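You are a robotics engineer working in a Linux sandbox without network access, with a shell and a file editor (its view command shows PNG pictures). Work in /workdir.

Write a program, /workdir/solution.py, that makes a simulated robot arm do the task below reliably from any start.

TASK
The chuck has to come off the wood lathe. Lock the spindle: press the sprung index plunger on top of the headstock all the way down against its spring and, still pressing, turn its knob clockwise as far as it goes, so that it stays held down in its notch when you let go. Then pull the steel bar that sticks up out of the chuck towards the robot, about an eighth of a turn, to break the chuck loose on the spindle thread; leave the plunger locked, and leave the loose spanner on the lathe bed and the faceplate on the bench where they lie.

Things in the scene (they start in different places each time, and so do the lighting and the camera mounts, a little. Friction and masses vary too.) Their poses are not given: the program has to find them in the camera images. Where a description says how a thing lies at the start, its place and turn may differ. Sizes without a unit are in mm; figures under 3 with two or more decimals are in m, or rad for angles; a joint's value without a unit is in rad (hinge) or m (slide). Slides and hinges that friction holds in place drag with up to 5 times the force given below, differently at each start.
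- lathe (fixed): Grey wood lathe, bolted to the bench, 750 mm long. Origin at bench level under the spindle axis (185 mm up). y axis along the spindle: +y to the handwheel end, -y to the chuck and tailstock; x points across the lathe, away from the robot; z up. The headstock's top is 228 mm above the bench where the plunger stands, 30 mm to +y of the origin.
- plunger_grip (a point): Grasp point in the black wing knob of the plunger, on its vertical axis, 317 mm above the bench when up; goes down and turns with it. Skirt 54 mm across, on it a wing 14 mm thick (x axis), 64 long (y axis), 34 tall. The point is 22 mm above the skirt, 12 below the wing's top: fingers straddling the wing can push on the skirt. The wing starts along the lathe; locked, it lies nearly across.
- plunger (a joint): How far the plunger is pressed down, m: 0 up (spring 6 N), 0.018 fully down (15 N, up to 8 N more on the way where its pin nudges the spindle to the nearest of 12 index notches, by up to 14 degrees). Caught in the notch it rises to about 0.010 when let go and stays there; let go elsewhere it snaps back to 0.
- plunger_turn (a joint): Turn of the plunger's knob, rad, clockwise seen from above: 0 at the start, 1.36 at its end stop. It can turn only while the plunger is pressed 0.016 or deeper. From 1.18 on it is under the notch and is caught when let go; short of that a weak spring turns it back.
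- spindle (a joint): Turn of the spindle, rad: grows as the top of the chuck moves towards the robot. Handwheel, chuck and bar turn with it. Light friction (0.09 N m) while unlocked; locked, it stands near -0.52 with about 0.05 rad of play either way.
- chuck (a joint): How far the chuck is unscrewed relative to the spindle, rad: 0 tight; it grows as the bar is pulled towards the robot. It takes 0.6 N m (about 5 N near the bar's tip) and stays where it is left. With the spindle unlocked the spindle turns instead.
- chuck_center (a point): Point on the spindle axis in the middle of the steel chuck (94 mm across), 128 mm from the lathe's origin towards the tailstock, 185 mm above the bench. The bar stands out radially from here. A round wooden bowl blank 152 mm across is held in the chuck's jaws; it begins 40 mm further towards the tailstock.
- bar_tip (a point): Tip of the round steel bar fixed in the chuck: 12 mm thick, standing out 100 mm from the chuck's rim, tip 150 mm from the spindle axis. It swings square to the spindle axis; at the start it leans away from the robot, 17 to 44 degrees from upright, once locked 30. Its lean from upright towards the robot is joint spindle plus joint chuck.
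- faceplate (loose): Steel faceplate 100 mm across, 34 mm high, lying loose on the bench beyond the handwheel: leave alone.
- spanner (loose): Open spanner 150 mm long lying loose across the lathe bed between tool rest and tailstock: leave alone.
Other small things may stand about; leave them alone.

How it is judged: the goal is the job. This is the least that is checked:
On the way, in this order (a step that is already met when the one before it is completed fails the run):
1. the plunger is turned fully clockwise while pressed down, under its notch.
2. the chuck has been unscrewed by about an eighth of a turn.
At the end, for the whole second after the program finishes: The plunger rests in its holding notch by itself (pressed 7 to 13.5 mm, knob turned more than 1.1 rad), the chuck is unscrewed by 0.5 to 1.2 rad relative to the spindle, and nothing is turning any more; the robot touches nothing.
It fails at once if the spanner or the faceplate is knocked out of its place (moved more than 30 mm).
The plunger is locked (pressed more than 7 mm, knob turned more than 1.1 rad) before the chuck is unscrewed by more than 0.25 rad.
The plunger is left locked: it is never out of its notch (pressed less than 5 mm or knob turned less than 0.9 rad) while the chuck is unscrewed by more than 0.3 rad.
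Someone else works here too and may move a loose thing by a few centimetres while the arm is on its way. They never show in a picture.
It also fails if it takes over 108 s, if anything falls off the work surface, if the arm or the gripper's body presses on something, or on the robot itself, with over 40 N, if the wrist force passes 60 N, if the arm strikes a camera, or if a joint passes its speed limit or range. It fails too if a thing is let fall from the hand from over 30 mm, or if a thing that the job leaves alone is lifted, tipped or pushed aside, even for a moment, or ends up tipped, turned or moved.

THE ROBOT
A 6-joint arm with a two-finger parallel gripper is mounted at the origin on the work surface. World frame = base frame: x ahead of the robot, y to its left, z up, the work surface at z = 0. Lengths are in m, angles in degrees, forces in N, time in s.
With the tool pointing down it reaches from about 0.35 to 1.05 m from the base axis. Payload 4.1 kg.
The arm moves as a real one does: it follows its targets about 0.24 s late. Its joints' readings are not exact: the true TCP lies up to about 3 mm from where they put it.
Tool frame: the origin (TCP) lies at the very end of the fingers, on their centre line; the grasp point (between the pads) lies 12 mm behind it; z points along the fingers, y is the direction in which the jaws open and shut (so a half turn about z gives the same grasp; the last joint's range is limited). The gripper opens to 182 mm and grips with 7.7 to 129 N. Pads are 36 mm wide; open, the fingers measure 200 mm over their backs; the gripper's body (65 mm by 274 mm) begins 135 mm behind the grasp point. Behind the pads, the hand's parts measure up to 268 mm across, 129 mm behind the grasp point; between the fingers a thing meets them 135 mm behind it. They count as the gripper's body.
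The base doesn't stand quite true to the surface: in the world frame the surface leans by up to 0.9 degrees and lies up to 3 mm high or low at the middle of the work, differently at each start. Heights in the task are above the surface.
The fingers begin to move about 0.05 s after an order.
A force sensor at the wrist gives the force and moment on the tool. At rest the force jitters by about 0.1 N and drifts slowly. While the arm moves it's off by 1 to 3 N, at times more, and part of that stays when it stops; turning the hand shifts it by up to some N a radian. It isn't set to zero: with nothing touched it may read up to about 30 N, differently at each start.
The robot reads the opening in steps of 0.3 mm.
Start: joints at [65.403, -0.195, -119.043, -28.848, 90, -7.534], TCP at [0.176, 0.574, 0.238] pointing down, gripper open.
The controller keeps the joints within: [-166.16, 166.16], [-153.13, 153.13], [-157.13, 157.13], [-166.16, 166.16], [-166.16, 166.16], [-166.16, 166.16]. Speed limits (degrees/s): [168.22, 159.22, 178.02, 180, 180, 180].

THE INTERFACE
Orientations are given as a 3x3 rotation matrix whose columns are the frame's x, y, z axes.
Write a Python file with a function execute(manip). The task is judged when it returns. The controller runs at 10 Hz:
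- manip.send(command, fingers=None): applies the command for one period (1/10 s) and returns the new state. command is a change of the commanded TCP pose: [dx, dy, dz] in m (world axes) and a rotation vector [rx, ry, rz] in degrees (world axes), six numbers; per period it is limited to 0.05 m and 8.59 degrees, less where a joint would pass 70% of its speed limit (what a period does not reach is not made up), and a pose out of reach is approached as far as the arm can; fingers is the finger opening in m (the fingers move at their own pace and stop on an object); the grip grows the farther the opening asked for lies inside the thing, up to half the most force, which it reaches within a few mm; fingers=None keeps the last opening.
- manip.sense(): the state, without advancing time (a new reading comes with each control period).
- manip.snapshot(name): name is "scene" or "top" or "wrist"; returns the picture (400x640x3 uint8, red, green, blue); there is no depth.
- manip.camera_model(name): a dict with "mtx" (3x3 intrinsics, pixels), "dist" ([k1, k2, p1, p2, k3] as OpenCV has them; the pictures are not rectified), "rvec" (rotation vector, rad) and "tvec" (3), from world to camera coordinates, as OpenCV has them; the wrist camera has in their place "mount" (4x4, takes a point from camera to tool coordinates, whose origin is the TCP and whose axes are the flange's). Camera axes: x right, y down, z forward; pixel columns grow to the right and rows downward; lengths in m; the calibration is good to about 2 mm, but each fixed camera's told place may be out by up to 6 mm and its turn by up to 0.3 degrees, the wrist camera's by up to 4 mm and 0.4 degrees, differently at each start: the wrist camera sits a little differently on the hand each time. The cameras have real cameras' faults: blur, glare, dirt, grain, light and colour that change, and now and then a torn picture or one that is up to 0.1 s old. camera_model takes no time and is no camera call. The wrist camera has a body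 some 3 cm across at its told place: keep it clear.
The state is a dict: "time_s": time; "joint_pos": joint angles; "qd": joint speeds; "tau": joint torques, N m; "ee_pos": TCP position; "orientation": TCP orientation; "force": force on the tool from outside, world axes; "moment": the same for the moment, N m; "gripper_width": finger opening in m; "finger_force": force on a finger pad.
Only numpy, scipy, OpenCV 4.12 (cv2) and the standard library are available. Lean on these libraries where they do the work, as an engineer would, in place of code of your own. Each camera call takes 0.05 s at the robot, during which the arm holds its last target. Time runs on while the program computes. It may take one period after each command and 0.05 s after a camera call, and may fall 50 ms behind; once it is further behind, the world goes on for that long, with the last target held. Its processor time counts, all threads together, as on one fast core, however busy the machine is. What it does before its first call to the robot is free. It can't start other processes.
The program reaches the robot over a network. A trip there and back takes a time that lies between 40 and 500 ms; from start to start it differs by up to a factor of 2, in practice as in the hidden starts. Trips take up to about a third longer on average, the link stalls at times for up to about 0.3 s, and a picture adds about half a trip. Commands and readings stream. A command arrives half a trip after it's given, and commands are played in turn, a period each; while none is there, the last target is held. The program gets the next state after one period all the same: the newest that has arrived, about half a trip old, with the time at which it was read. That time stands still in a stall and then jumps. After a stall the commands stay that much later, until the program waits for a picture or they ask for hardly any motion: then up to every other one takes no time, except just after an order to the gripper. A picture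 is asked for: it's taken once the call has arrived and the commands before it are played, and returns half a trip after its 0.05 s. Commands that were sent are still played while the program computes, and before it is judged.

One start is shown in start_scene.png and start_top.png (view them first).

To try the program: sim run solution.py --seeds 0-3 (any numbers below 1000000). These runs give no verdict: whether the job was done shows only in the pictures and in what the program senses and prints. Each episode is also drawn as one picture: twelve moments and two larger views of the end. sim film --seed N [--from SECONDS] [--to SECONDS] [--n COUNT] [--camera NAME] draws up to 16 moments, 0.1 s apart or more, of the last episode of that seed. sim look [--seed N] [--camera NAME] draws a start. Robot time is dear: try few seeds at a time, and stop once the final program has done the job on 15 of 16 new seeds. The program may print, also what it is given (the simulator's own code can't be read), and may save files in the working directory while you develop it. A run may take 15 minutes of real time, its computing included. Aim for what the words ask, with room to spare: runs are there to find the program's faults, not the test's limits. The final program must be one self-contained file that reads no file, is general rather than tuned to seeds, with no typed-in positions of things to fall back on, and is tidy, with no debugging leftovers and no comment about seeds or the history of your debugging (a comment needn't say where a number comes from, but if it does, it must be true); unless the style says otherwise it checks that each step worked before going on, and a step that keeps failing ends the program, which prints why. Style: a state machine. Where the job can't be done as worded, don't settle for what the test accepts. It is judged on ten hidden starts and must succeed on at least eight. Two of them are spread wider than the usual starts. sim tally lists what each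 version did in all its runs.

```bash
cd /workdir; ls -la; sim --help; nproc
```

View /workdir/start_scene.png

View /workdir/start_top.png

```text
total 688
drwxr-xr-x  3 agent agent   4096 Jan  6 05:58 .
drwxr-xr-x 23 root  root    4096 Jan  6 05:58 ..
drwxr-xr-x  2 agent agent   4096 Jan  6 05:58 pics
-rw-r--r--  1 agent agent 313038 Jan  1  1970 start_scene.png
-rw-r--r--  1 agent agent 376755 Jan  1  1970 start_top.png
usage: sim [-h] {run,look,film,tally} ...

positional arguments:
  {run,look,film,tally}

options:
  -h, --help            show this help message and exit
4
```

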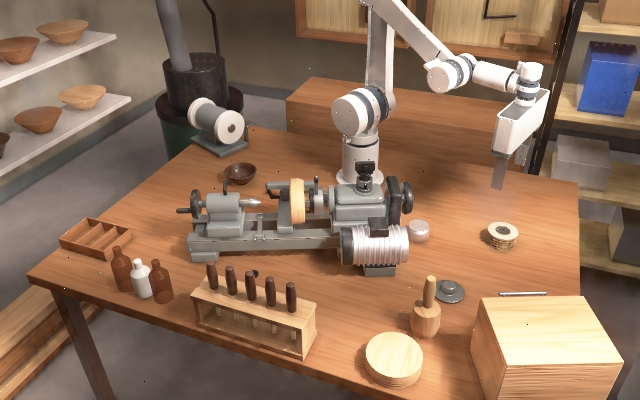

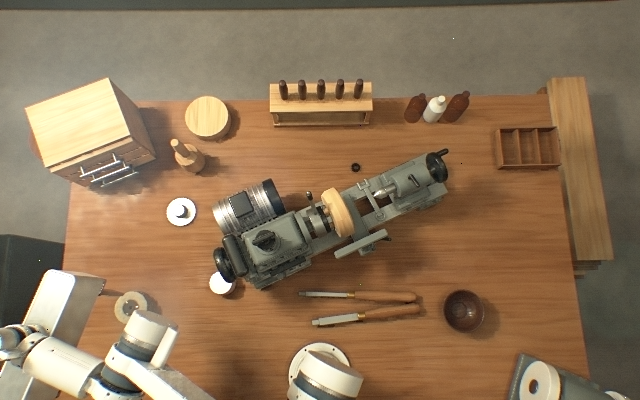

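```bash
cd /workdir; for c in run look film tally; do sim $c --help; done; ls pics; python3 -c "import cv2,scipy,numpy;print(cv2.__version__,scipy.__version__,numpy.__version__)"; python3 -c "import matplotlib"; for s in 1 2 3 4 5 6; do sim look --seed $s --camera top; done; sim look --seed 1 --camera wrist; ls pics
```

```text
usage: sim run [-h] [--seeds SEEDS] [--film] program

positional arguments:
  program

options:
  -h, --help     show this help message and exit
  --seeds SEEDS
  --film
usage: sim look [-h] [--seed SEED] [--camera CAMERA]

options:
  -h, --help       show this help message and exit
  --seed SEED
  --camera CAMERA
usage: sim film [-h] [--seed SEED] [--from START] [--to STOP] [--n N]
                [--camera CAMERA]

options:
  -h, --help       show this help message and exit
  --seed SEED
  --from START
  --to STOP
  --n N
  --camera CAMERA
usage: sim tally [-h] [program]

positional arguments:
  program

options:
  -h, --help  show this help message and exit
4.12.0 1.16.1 2.3.5
picture: /workdir/pics/look_1.png
picture: /workdir/pics/look_2.png
picture: /workdir/pics/look_3.png
picture: /workdir/pics/look_4.png
picture: /workdir/pics/look_5.png
picture: /workdir/pics/look_6.png
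picture: /workdir/pics/look_7.png
look_1.png
look_2.png
look_3.png
look_4.png
look_5.png
look_6.png
look_7.png
Traceback (most recent call last):
  File "<string>", line 1, in <module>
    import matplotlib
ModuleNotFoundError: No module named 'matplotlib'
```

```bash
cd /workdir; python3 -c "
import cv2,numpy as np
im=[cv2.imread(f'pics/look_{i}.png') for i in range(1,8)]
print([i.shape for i in im])
cv2.imwrite('m.png',np.vstack([np.hstack(im[i:i+2]) for i in (0,2,4)]))"
```

View /workdir/m.png

View /workdir/pics/look_7.png

```text
[(400, 640, 3), (400, 640, 3), (400, 640, 3), (400, 640, 3), (400, 640, 3), (400, 640, 3), (400, 640, 3)]
```

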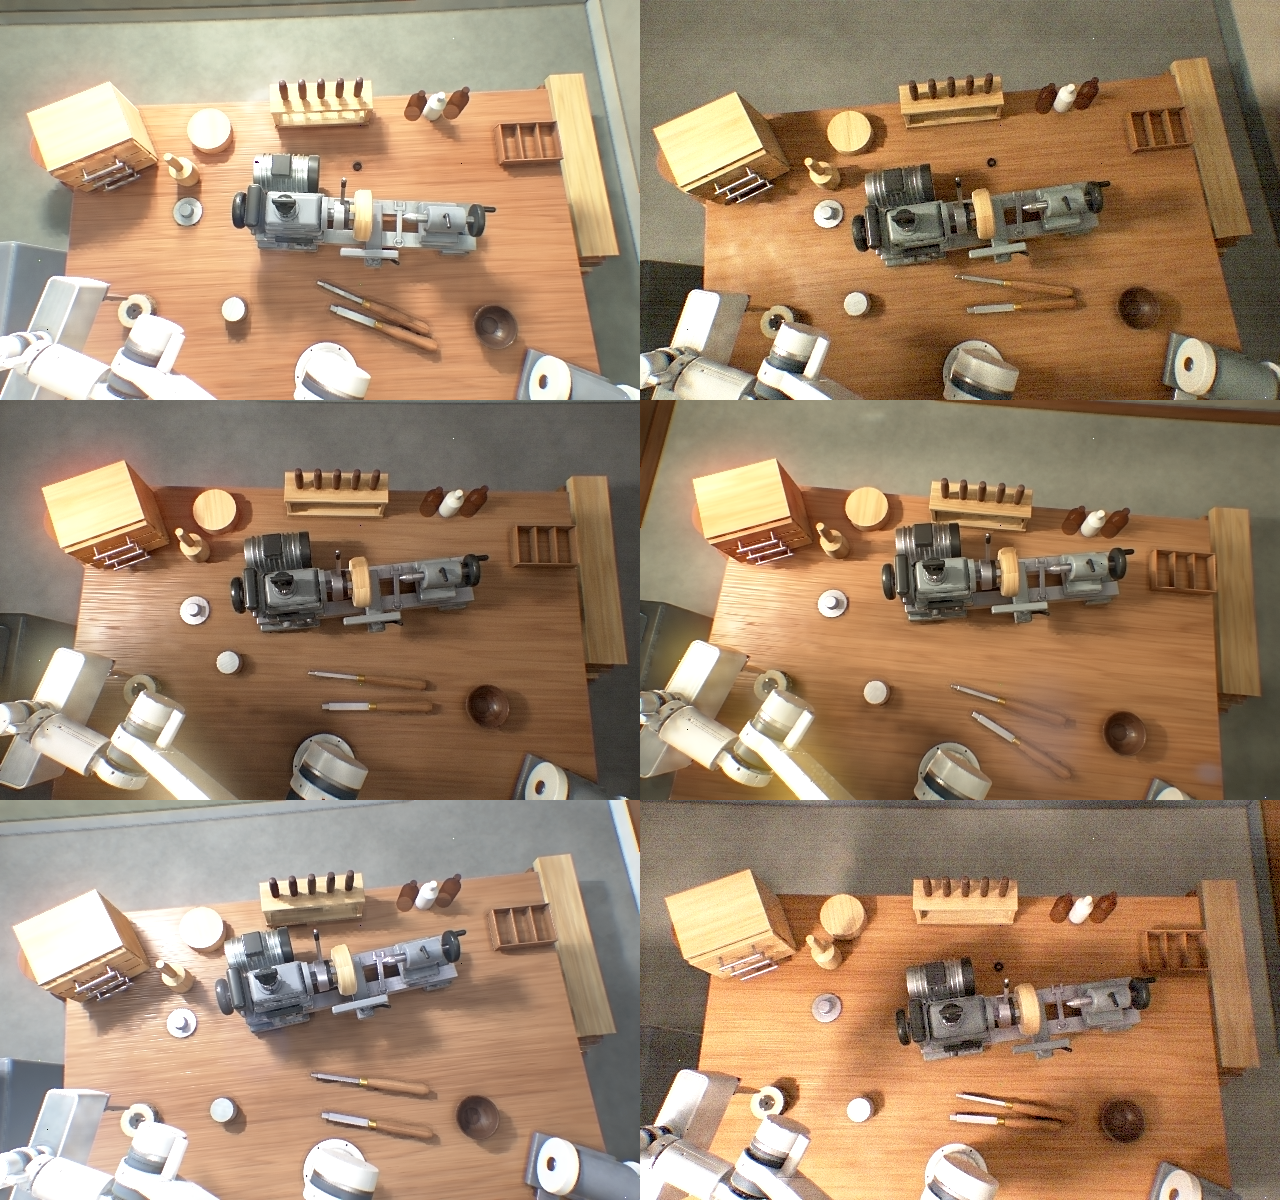

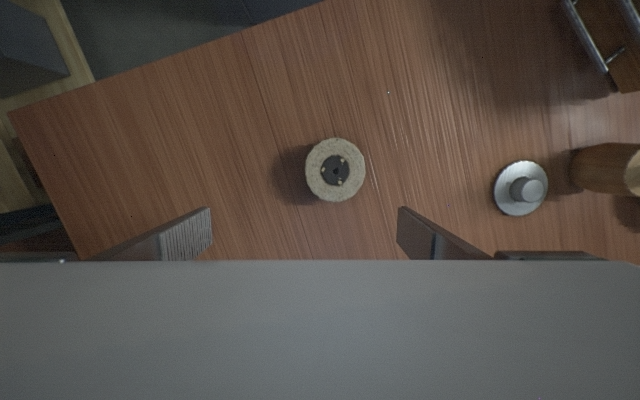

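```bash
cd /workdir; mkdir -p data; cat > probe0.py <<'E'
import numpy as np, cv2, pickle, time
def execute(m):
    np.set_printoptions(precision=4,suppress=True)
    s=m.sense(); print(s)
    d={}
    for n in ('scene','top','wrist'):
        c=m.camera_model(n); print(n,c)
        d[n]=(c,m.snapshot(n)); print(m.sense()['time_s'])
    pickle.dump(d,open('data/p0.pkl','wb'))
E
sim run probe0.py --seeds 0
```

```text
seed 0: ran (3.02 s)
  peaks (forces smoothed over 0.04 s; joint_speed as a share of its limit): {'wrist_N': 0.03, 'joint_speed': 0.0}
  printed:
    {'time_s': 0.0, 'joint_pos': array([  65.403 ,   -0.1693, -119.0806,  -28.829 ,   90.0003,   -7.5348]), 'qd': array([ 0.055 , -0.0319, -0.1229, -0.0614, -0.1003, -0.0021]), 'tau': array([ -0.0181, -40.044 ,  37.0952,  -6.467 ,  -0.0114,   0.0109]), 'ee_pos': array([0.1758, 0.5732, 0.2378]), 'orientation': array([[ 0.2934,  0.956 , -0.0006],
           [ 0.956 , -0.2934, -0.0013],
           [-0.0014, -0.0002, -1.    ]]), 'force': array([  3.7627,   7.1118, -11.9046]), 'moment': array([ 0.1804, -0.2259, -0.0774]), 'finger_force': 0.0, 'gripper_width': 0.18224}
    scene {'mtx': array([[513.8889,   0.    , 319.5   ],
           [  0.    , 513.8889, 199.5   ],
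           [  0.    ,   0.    ,   1.    ]]), 'dist': array([0., 0., 0., 0., 0.]), 'rvec': array([ 1.3135,  2.0153, -1.0326]), 'tvec': array([ 0.1781, -0.0877,  2.1758])}
    0.4
    top {'mtx': array([[396.5,   0. , 321. ],
           [  0. , 396.5, 210.4],
           [  0. ,   0. ,   1. ]]), 'dist': array([0.0362, 0.    , 0.    , 0.    , 0.    ]), 'rvec': array([ 2.0806, -2.1373,  0.2102]), 'tvec': array([0.0022, 0.5194, 1.2403])}
    0.9667
    wrist {'mtx': array([[255.8889,   0.    , 319.5   ],
           [  0.    , 269.5556, 199.5   ],
           [  0.    ,   0.    ,   1.    ]]), 'dist': array([0.0112, 0.0008, 0.    , 0.    , 0.    ]), 'mount': array([[ 0.0003, -0.981 , -0.1942,  0.0699],
           [ 1.    ,  0.0003,  0.0001,  0.0126],
           [ 0.    , -0.1942,  0.981 , -0.2442],
           [ 0.    ,  0.    ,  0.    ,  1.    ]])}
    1.5333
1 run
```

```bash
cd /workdir; cat > common.py <<'E'
import numpy as np, cv2
from scipy.spatial.transform import Rotation as Rot
def cam_fixed(c):
    T=np.eye(4); T[:3,:3]=cv2.Rodrigues(np.array(c['rvec']))[0]; T[:3,3]=c['tvec']; return np.linalg.inv(T)
def cam_wrist(c,s):
    T=np.eye(4); T[:3,:3]=s['orientation']; T[:3,3]=s['ee_pos']; return T@c['mount']
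def ray(c,T,uv):
    p=cv2.undistortPoints(np.array(uv,float).reshape(-1,1,2),c['mtx'],c['dist']).reshape(-1,2)
    return np.c_[p,np.ones(len(p))]@T[:3,:3].T
def onz(c,T,uv,z):
    d=ray(c,T,uv); return T[:3,3]+d*((z-T[2,3])/d[:,2:3])
def proj(c,T,P):
    q=(np.asarray(P,float)-T[:3,3])@T[:3,:3]
    return cv2.projectPoints(q.reshape(-1,3),np.zeros(3),np.zeros(3),c['mtx'],c['dist'])[0].reshape(-1,2)
E
python3 -c "
from common import *
import pickle
d=pickle.load(open('data/p0.pkl','rb'))
c,im=d['top'];T=cam_fixed(c);print(T);print(cam_fixed(d['scene'][0]))
print(onz(c,T,[(265,238)],.31),onz(c,T,[(222,263),(437,167),(338,212)],.185))
a=cv2.resize(im[130:310,190:470,::-1],None,fx=4,fy=4,interpolation=cv2.INTER_CUBIC)
b=cv2.resize(d['scene'][1][130:310,160:440,::-1],None,fx=4,fy=4,interpolation=cv2.INTER_CUBIC)
cv2.imwrite('m.png',np.vstack([a,b]))"
```

View /workdir/m.png

```text
[[-0.02576264 -0.97840611  0.20507992  0.25392559]
 [-0.9996127   0.02737273  0.00501747 -0.01828099]
 [-0.01052272 -0.20487123 -0.97873237  1.32033259]
 [ 0.          0.          0.          1.        ]]
[[-0.39618766  0.523427   -0.75436034  1.75778599]
 [ 0.91803442  0.23991987 -0.31567589  0.54442072]
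 [ 0.01575275 -0.81759564 -0.57557729  1.17785501]
 [ 0.          0.          0.          1.        ]]
[[0.39726839 0.13250623 0.31      ]] [[ 0.34680423  0.27314252  0.185     ]
 [ 0.61399419 -0.36072261  0.185     ]
 [ 0.48565558 -0.06198824  0.185     ]]
```

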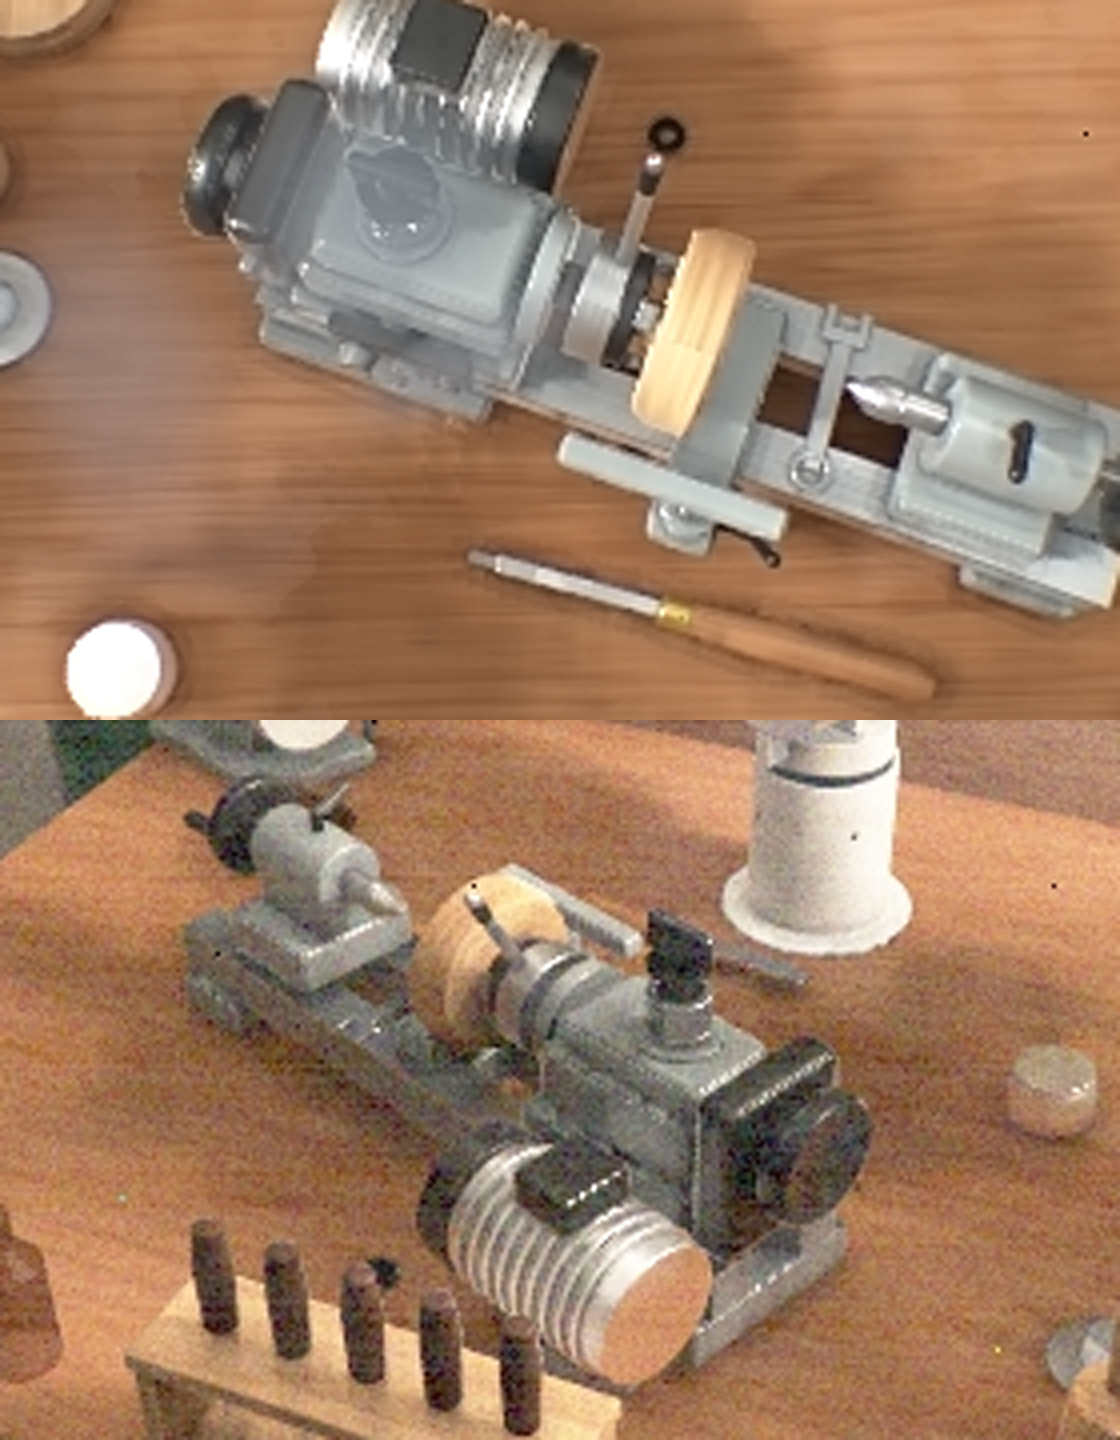

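```bash
cd /workdir; cat > probe1.py <<'E'
import numpy as np, cv2, pickle, time
from scipy.spatial.transform import Rotation as Rot
exec(open('/workdir/common.py').read())
def down(yaw): return Rot.from_euler('z',yaw,degrees=True)*Rot.from_euler('x',180,degrees=True)
class Arm:
    def __init__(s,m):
        s.m=m; s.s=m.sense(); s.p=np.array(s.s['ee_pos']); s.R=Rot.from_matrix(s.s['orientation'])
    def step(s,p,R,f=None):
        s.s=s.m.send(np.r_[p-s.p,(R*s.R.inv()).as_rotvec(degrees=True)],f); s.p=np.array(p); s.R=R
    def move(s,p,R,v=.25,w=50,f=None):
        p0,R0=s.p.copy(),s.R; rv=(R*R0.inv()).as_rotvec()
        n=int(np.ceil(15*max(np.linalg.norm(p-p0)/v,np.degrees(np.linalg.norm(rv))/w,.3)))
        for i in range(1,n+1):
            u=i/n;u=u*u*(3-2*u); s.step(p0+(p-p0)*u,Rot.from_rotvec(rv*u)*R0,f)
    def wait(s,n):
        for i in range(n): s.step(s.p,s.R)
def execute(m):
    np.set_printoptions(precision=4,suppress=True)
    a=Arm(m); D=[]
    for n in ('top','scene'): D.append((n,m.camera_model(n),m.snapshot(n),None))
    c=D[0][1];T=cam_fixed(c)
    k=onz(c,T,[(288.5,176)],.31)[0]; ch=onz(c,T,[(340,206)],.185)[0]
    y=(k-ch)[:2]; psi=np.degrees(np.arctan2(-y[0],y[1])); print(k,ch,psi)
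    L=Rot.from_euler('z',psi,degrees=True); o=np.r_[k[:2],0]-L.apply([0,.03,0])
    a.move(a.p+[0,0,.2],a.R)
    for p,yaw in [((0,.03,.45),90),((0,.03,.35),90),((0,-.06,.37),90),((0,-.16,.40),90),((0,-.35,.40),90),((-.08,-.13,.40),0),((-.05,.03,.37),0),((0,.03,.37),-90),((0,-.06,.45),-90),((0,-.1,.55),0)]:
        a.move(o+L.apply(p),down(yaw+psi)); a.wait(8); im=m.snapshot('wrist'); a.wait(1)
        D.append(('wrist',m.camera_model('wrist'),im,a.s)); print(a.s['time_s'],a.s['ee_pos']-a.p,a.s['force'],a.s['joint_pos'])
    for n in ('top','scene'): D.append((n,m.camera_model(n),m.snapshot(n),None))
    pickle.dump(D,open('data/p1.pkl','wb'))
E
sim run probe1.py --seeds 0; python3 -c "
import pickle,cv2,numpy as np
D=pickle.load(open('data/p1.pkl','rb'))
im=[d[2][:290,:,::-1] for d in D[2:12]]
cv2.imwrite('m.png',np.vstack([np.hstack(im[i:i+2]) for i in range(0,10,2)]))"
```

View /workdir/m.png

```text
seed 0: ran (36.9 s)
  peaks (forces smoothed over 0.04 s; joint_speed as a share of its limit): {'wrist_N': 2.32, 'joint_speed': 0.36}
  printed:
    [0.5612 0.0707 0.31  ] [ 0.5034 -0.0685  0.185 ] -22.559495459866838
    7.5583 [0.0002 0.0006 0.0007] [  3.6877   7.3617 -11.9683] [ -0.8152 -11.4353 -99.3972   1.9979  90.0929 -68.2558]
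    9.7833 [0.0002 0.0006 0.0008] [  3.7593   6.9781 -11.9067] [  -0.815   -10.3171 -112.0109  -11.7392   90.0933  -68.2555]
    11.8583 [0.0002 0.0005 0.0007] [  3.692    7.3973 -11.9999] [  -9.9365  -16.1465 -113.6922   -7.5736   90.0935  -77.3798]
    14.0333 [0.0002 0.0005 0.0007] [  3.567    7.4024 -11.9021] [ -21.1701  -20.3387 -112.4485   -2.1181   90.0931  -88.6132]
    16.75 [0.0002 0.0005 0.0007] [  3.5787   7.576  -11.8957] [ -43.0344  -20.1084 -112.2822   -2.1522   90.0931 -110.4763]
    20.9333 [0.0001 0.0001 0.0008] [  4.5172   6.2709 -12.0336] [ -16.7193  -30.5645 -118.0907    2.3885   89.9184    5.8395]
    23.3917 [0.0002 0.0002 0.0007] [  4.1675   6.4205 -11.9638] [   1.3112  -16.7179 -114.1127   -7.4647   89.9183   23.8732]
    27.7 [0.0002 0.0004 0.0007] [  3.5909   5.9936 -12.0292] [  -0.7367  -10.7376 -109.5804   -8.8023   89.9186  111.8253]
    30.025 [0.0002 0.0004 0.0007] [  3.4192   6.2017 -11.9862] [  -9.8423  -16.4821 -103.1318    3.3832   89.9187  102.7146]
    34.3083 [0.0002 0.0006 0.0007] [  4.1735   6.3553 -11.6713] [-14.2573 -16.0055 -89.1758  16.7503  90.0092   8.2996]
seed 0 drawn, picture: /workdir/pics/film_2_0.png
1 run
```

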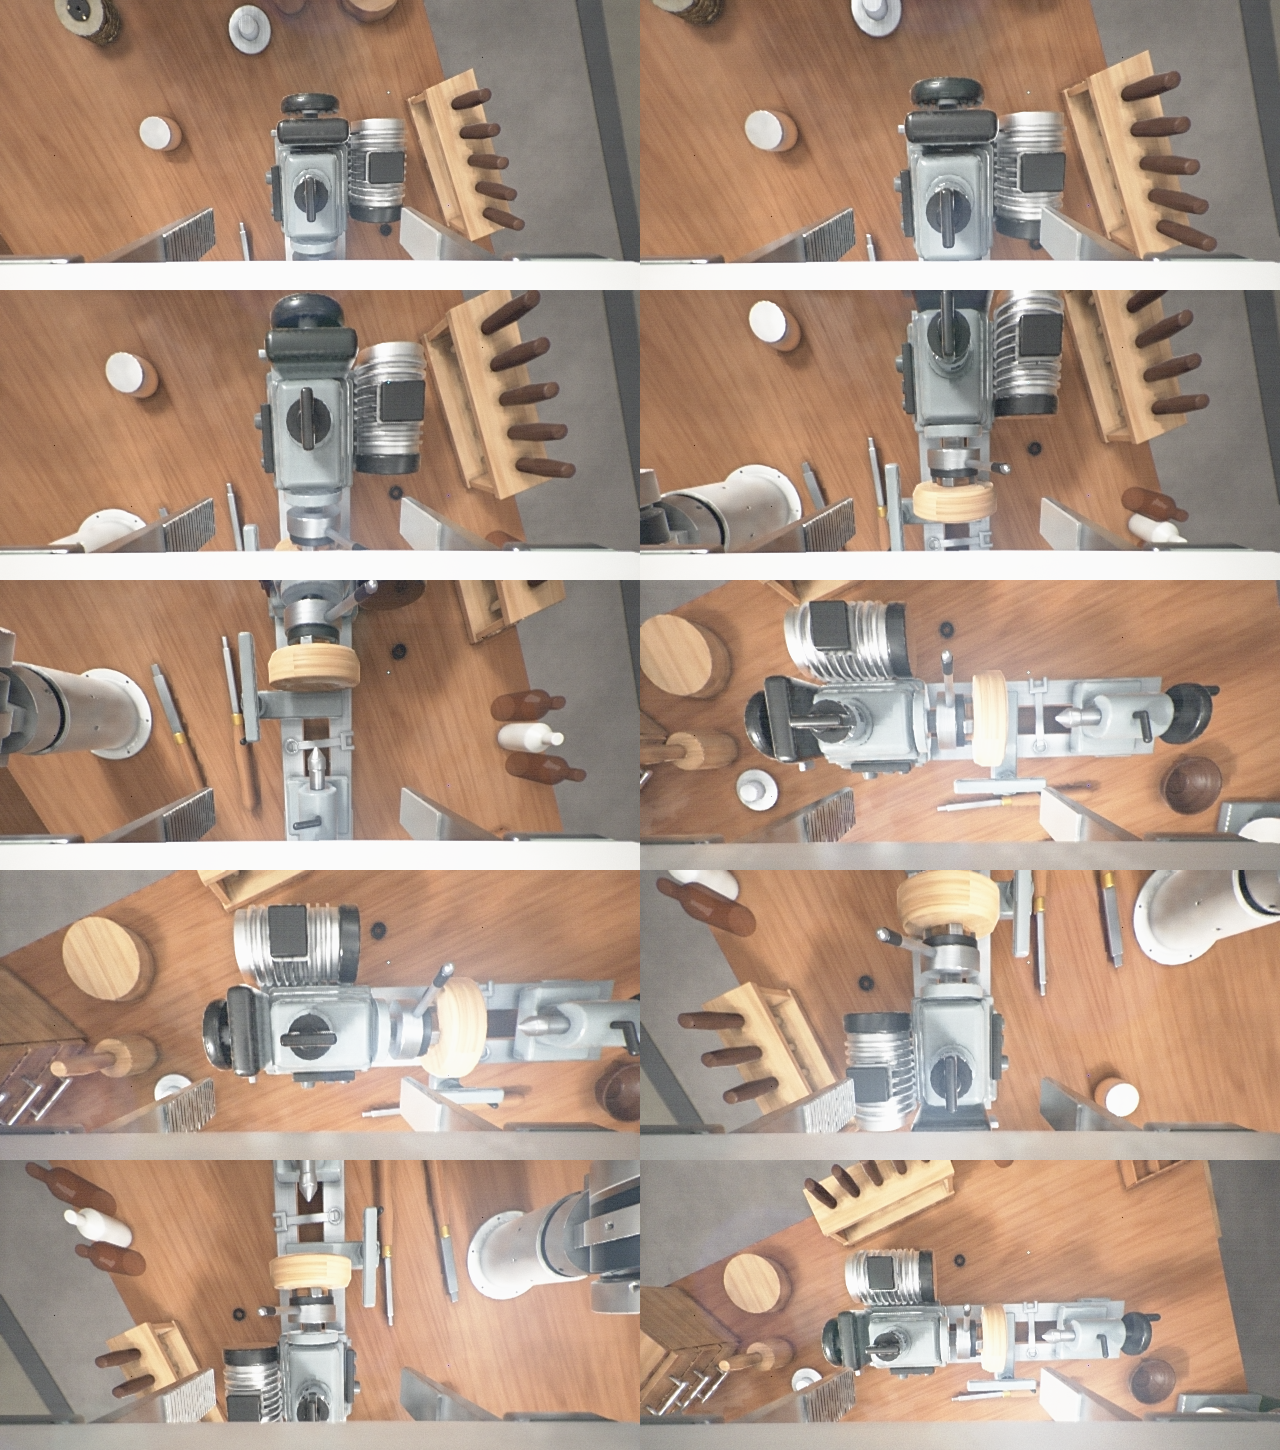

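```bash
cd /workdir; cat > t1.py <<'E'
from common import *
import pickle
D=pickle.load(open('data/p1.pkl','rb'))
def T_(d): return cam_wrist(d[1],d[3]) if d[0]=='wrist' else cam_fixed(d[1])
def ortho(d,o,psi,z,xr,yr,res):
    X,Y=np.meshgrid(np.arange(xr[1],xr[0],-res),np.arange(yr[1],yr[0],-res),indexing='ij')
    P=Rot.from_euler('z',psi,degrees=True).apply(np.c_[X.ravel(),Y.ravel(),np.full(X.size,z)])+np.r_[o,0]
    uv=proj(d[1],T_(d),P).reshape(*X.shape,2).astype('f4')
    im=cv2.remap(d[2],uv,None,cv2.INTER_CUBIC)[...,::-1].copy()
    return im
def grid(im,xr,yr,res,st):
    for x in np.arange(np.ceil(xr[0]/st)*st,xr[1],st):
        r=int(round((xr[1]-x)/res)); im[r,::4]=(255,0,0); cv2.putText(im,f'{x*1000:.0f}',(0,r),0,.4,(0,255,255))
    for y in np.arange(np.ceil(yr[0]/st)*st,yr[1],st):
        r=int(round((yr[1]-y)/res)); im[::4,min(r,im.shape[1]-1)]=(255,0,0); cv2.putText(im,f'{y*1000:.0f}',(r,12),0,.4,(0,255,255))
    return im
if __name__=='__main__':
    k=np.array([.5612,.0707]);psi=-22.56
    ims=[]
    for i in (3,9,4,8):
        ims.append(np.vstack([grid(ortho(D[i],k,psi,z,(-.05,.05),(-.05,.05),.0003),(-.05,.05),(-.05,.05),.0003,.02) for z in (.295,.329)]))
    cv2.imwrite('m.png',np.hstack(ims))
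E
python3 t1.py
```

View /workdir/m.png

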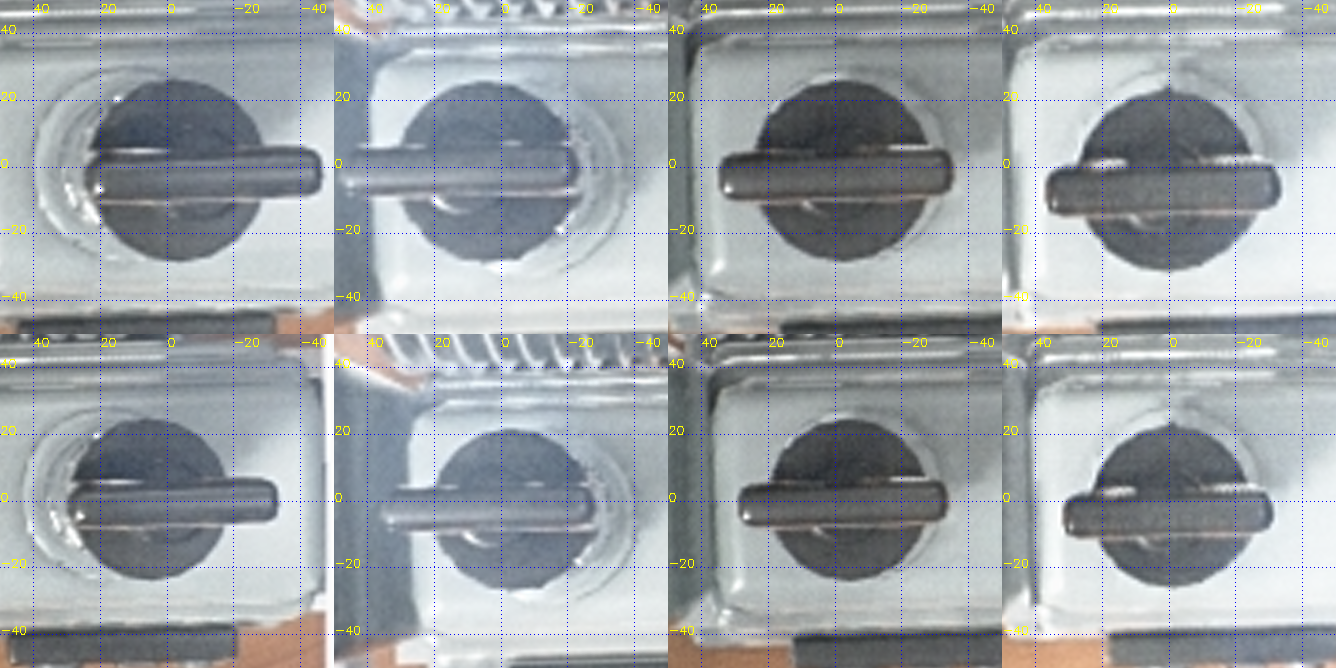

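```bash
cd /workdir; cat > t2.py <<'E'
from t1 import *
k=np.array([.5612,.0707])+Rot.from_euler('z',-22.56,degrees=True).apply([-.001,-.0005,0])[:2];psi=-20.8
o=k-Rot.from_euler('z',psi,degrees=True).apply([0,.03,0])[:2]; print(o)
xr=(-.16,.24);yr=(-.62,.26);r=.001
cv2.imwrite('m.png',np.vstack([np.hstack([grid(ortho(D[i],o,psi,z,xr,yr,r),xr,yr,r,.05) for i in (11,0)]) for z in (.09,.185,.25)]))
E
python3 t2.py
```

View /workdir/m.png

```text
[0.54943149 0.04257714]
```

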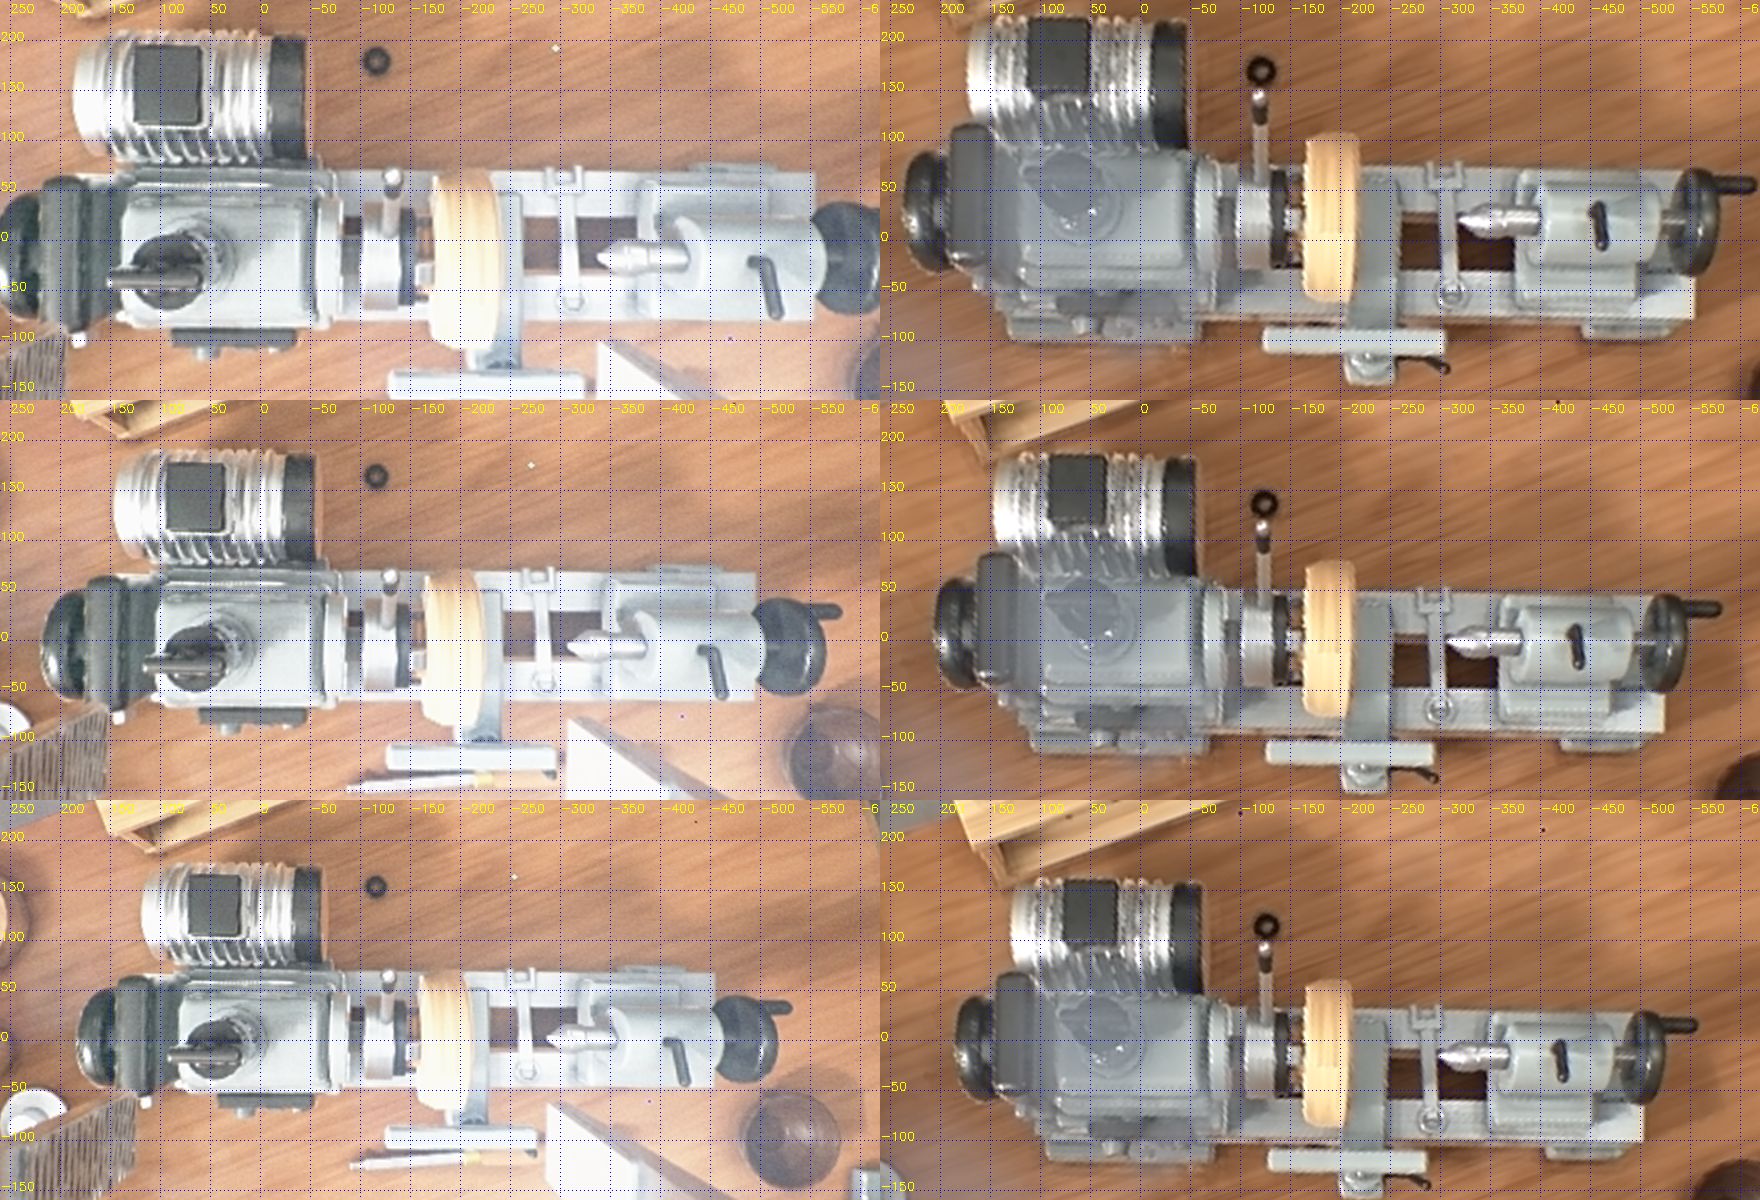

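```bash
cd /workdir; cat > vis.py <<'E'
import cv2
import numpy as np
from scipy.optimize import minimize
from scipy.spatial.transform import Rotation

# Geometry of the lathe in its own frame, m.
KNOB_Y = 0.030
SKIRT_Z, SKIRT_RADIUS = 0.295, 0.027
WING_TOP_Z, WING_HALF_THICKNESS, WING_HALF_LENGTH = 0.329, 0.007, 0.032

# The lathe seen from above as level patches: x from, x to, y from, y to, height (mm), colour.
WOOD, GREY, BLACK = range(3)
LATHE_PATCHES = [
    (78, 110, -420, -260, 90, WOOD),     # bench behind the bed
    (78, 190, -105, -55, 90, WOOD),      # bench beside the motor
    (-110, -80, -430, -320, 60, WOOD),   # bench in front of the bed
    (-140, -105, -60, 130, 30, WOOD),    # bench in front of the headstock
    (110, 180, 175, 205, 120, WOOD),     # bench behind the handwheel
    (-65, 65, -207, -171, 235, WOOD),    # bowl blank
    (35, 70, -545, -265, 90, GREY),      # bed, rear rail
    (-70, -35, -545, -265, 90, GREY),    # bed, front rail
    (-45, 45, -60, -5, 228, GREY),       # headstock
    (-45, 45, 70, 95, 228, GREY),
    (-40, 40, -130, -100, 215, GREY),    # chuck
    (-25, 25, -425, -375, 210, GREY),    # tailstock
    (85, 180, -15, 30, 160, GREY),       # motor
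    (85, 180, 105, 145, 160, GREY),
    (-18, 18, 8, 52, 305, BLACK),        # knob
    (-45, 55, 115, 150, 250, BLACK),     # belt guard
    (-40, 40, 175, 200, 210, BLACK),     # handwheel
    (-40, 40, -535, -510, 210, BLACK),   # tailstock wheel
    (115, 175, 40, 90, 185, BLACK),      # motor's terminal box
    (85, 180, -47, -25, 160, BLACK),     # motor's end cap
]


class View:
    """An undistorted picture together with its projection from world coordinates."""

    def __init__(self, picture, model, state):
        if "mount" in model:
            tool = np.eye(4)
            tool[:3, :3], tool[:3, 3] = state["orientation"], state["ee_pos"]
            extrinsic = np.linalg.inv(tool @ model["mount"])[:3]
        else:
            extrinsic = np.c_[Rotation.from_rotvec(model["rvec"]).as_matrix(), model["tvec"]]
        self.projection = (model["mtx"] @ extrinsic).astype(np.float32)
        self.rgb = cv2.undistort(picture, model["mtx"], model["dist"]).astype(np.float32)

    def sample(self, image, points, poses):
        """Values of image under an object's points; one row for each pose (x, y, yaw)."""
        x, y, yaw = np.atleast_2d(poses).astype(np.float32).T[:, :, None]
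        px, py, pz = points.astype(np.float32).T
        wx = x + np.cos(yaw) * px - np.sin(yaw) * py
        wy = y + np.sin(yaw) * px + np.cos(yaw) * py
        u, v, w = (a * wx + b * wy + (c * pz + d) for a, b, c, d in self.projection)
        return cv2.remap(image, u / w, v / w, cv2.INTER_LINEAR, borderMode=cv2.BORDER_REPLICATE)

    def log_brightness(self):
        return np.log(self.rgb.mean(axis=2) + 20)


def blur(image, sigma):
    return cv2.GaussianBlur(image, (0, 0), sigma)


def pose_grid(xs, ys, yaws):
    return np.stack(np.meshgrid(xs, ys, yaws), axis=-1).reshape(-1, 3)


def best_of(score, poses):
    return poses[np.argmax(np.concatenate([score(p) for p in np.array_split(poses, 40)]))]


def polish(score, pose, steps):
    """The local maximum of score near pose, and its value."""
    options = {"initial_simplex": pose + np.vstack([np.zeros(3), np.diag(steps)]), "xatol": 1e-4}
    fit = minimize(lambda p: -score(p)[0], pose, method="Nelder-Mead", options=options)
    return fit.x, -fit.fun


def correlation(rows, pattern):
    rows = rows - rows.mean(axis=1, keepdims=True)
    pattern = (pattern - pattern.mean()).astype(np.float32)
    return (rows * pattern).sum(axis=1) / (np.linalg.norm(rows, axis=1) * np.linalg.norm(pattern) + 1e-6)


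def lathe_points(spacing_mm):
    """Points spread over LATHE_PATCHES, in m, and their colours."""
    rows = np.array([(x, y, z, colour) for x0, x1, y0, y1, z, colour in LATHE_PATCHES
                     for x in np.linspace(x0, x1, 2 + (x1 - x0) // spacing_mm)
                     for y in np.linspace(y0, y1, 2 + (y1 - y0) // spacing_mm)])
    return rows[:, :3] / 1000, rows[:, 3]


def find_lathe(view):
    """Pose (x, y, yaw) of the lathe in a view from above, and the quality of the match (up to 1)."""
    red, _, blue = cv2.split(blur(view.rgb, 0.8))
    warmth = (red - blue) / (red + blue + 20)
    brightness = view.log_brightness()

    def matcher(spacing_mm, sigma):
        points, colours = lathe_points(spacing_mm)
        metal = colours != WOOD
        warm, bright = blur(warmth, sigma), blur(brightness, sigma)
        return lambda poses: (
            correlation(view.sample(warm, points, poses), colours == WOOD)
            + correlation(view.sample(bright, points[metal], poses), colours[metal] == GREY)) / 2

    anywhere = pose_grid(np.arange(0.25, 0.95, 0.02), np.arange(-0.4, 0.55, 0.02),
                         np.radians(np.arange(-60, 61, 5)))
    pose = best_of(matcher(45, 3.0), anywhere)
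    pose, _ = polish(matcher(15, 2.5), pose, [0.01, 0.01, 0.04])
    return polish(matcher(8, 1.0), pose, [0.004, 0.004, 0.015])


def knob_outline(depth):
    """Pairs of points just inside and just outside the knob's outline seen from above."""
    edge, normals = [], []
    for angle in np.radians(np.arange(-65, 66, 5)):
        for side in (-1, 1):
            normal = side * np.array([np.cos(angle), np.sin(angle), 0])
            edge.append(SKIRT_RADIUS * normal + [0, 0, SKIRT_Z - depth])
            normals.append(normal)
    top = WING_TOP_Z - depth - 0.003
    for end in (-1, 1):
        for across in np.linspace(-0.004, 0.004, 6):
            edge.append([across, end * WING_HALF_LENGTH, top])
            normals.append([0, end, 0])
        for side in (-1, 1):
            for along in np.linspace(0.026, 0.030, 4):
                edge.append([side * WING_HALF_THICKNESS, end * along, top])
                normals.append([side, 0, 0])
    margin = 0.0013 * np.array(normals)
    return edge - margin, edge + margin


def find_knob(view, near, reach, yaws, depth=0.0):
    """Pose (x, y, yaw) of the knob within reach of near, and the contrast along its outline."""
    inside, outside = knob_outline(depth)
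    brightness = blur(view.log_brightness(), 0.7)

    def contrast(poses):
        step = view.sample(brightness, outside, poses) - view.sample(brightness, inside, poses)
        return np.tanh(step / 0.4).mean(axis=1)

    shifts = np.arange(-reach, reach + 1e-6, 0.001)
    pose = best_of(contrast, pose_grid(near[0] + shifts, near[1] + shifts, yaws))
    return polish(contrast, pose, [0.001, 0.001, 0.03])
E
cat > t3.py <<'E'
from vis import *
import pickle,time
np.set_printoptions(precision=4,suppress=True)
D=pickle.load(open('data/p1.pkl','rb'))
ims=[D[0][2]]+[cv2.imread(f)[...,::-1].copy() for f in ['start_top.png']+[f'pics/look_{i}.png' for i in range(1,7)]]
out=[]
for im in ims:
    v=View(im,D[0][1],None);t=time.process_time();p,q=find_lathe(v);print(p[:2],np.degrees(p[2]),q,time.process_time()-t)
    P,C=lathe_points(20);U,V=np.meshgrid(np.arange(640,dtype='f4'),np.arange(400,dtype='f4'))
    o=cv2.resize(v.rgb.astype('u1')[...,::-1],None,fx=2,fy=2)
    for u,w,c in zip(v.sample(U,P,p)[0],v.sample(V,P,p)[0],C): cv2.circle(o,(int(2*u+.5),int(2*w+.5)),1,[(0,255,0),(255,0,0),(0,0,255)][int(c)],-1)
    out.append(o[240:600,380:1060])
cv2.imwrite('m.png',np.vstack([np.hstack(out[i:i+2]) for i in (0,2,4,6)]))
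for i in (2,3,4,8,9):
    v=View(D[i][2],D[i][1],D[i][3]);t=time.process_time();p,q=find_knob(v,(.56,.07),.025,np.radians([-25,-21,-17]));print(p[:2],np.degrees(p[2]),q,time.process_time()-t)
E
python3 t3.py
```

View /workdir/m.png

```text
[0.5521 0.0426] -21.552564878354918 0.845697283744812 0.3876187280000001
[0.4111 0.106 ] 23.839302219928 0.6694790720939636 0.505533105
[0.4816 0.0498] -3.2919704070326645 0.6912382245063782 0.3397161829999997
[0.4545 0.1037] 7.791747889065061 0.6990593075752258 0.35693525000000026
[0.5592 0.0546] 5.234049204737516 0.7195139527320862 0.3468152820000001
[0.5904 0.0236] 4.138343835381599 0.661628782749176 0.3442582780000003
[0.5698 0.0959] 12.407661658643917 0.6864026784896851 0.3377143400000002
[ 0.4721 -0.0187] 6.710370426858539 0.7846614122390747 0.3354667830000002
[0.5587 0.0686] -18.106692159976525 0.6817750334739685 0.03352672499999976
[0.5589 0.0688] -18.908004455479496 0.6804264187812805 0.0321130829999996
[0.5594 0.0691] -21.021325758124487 0.8147399425506592 0.03157668099999977
[0.5574 0.0728] -21.294935441291116 0.79446941614151 0.03149673700000033
[0.5614 0.075 ] -18.062592129742963 0.4986744523048401 0.03177692600000004
```

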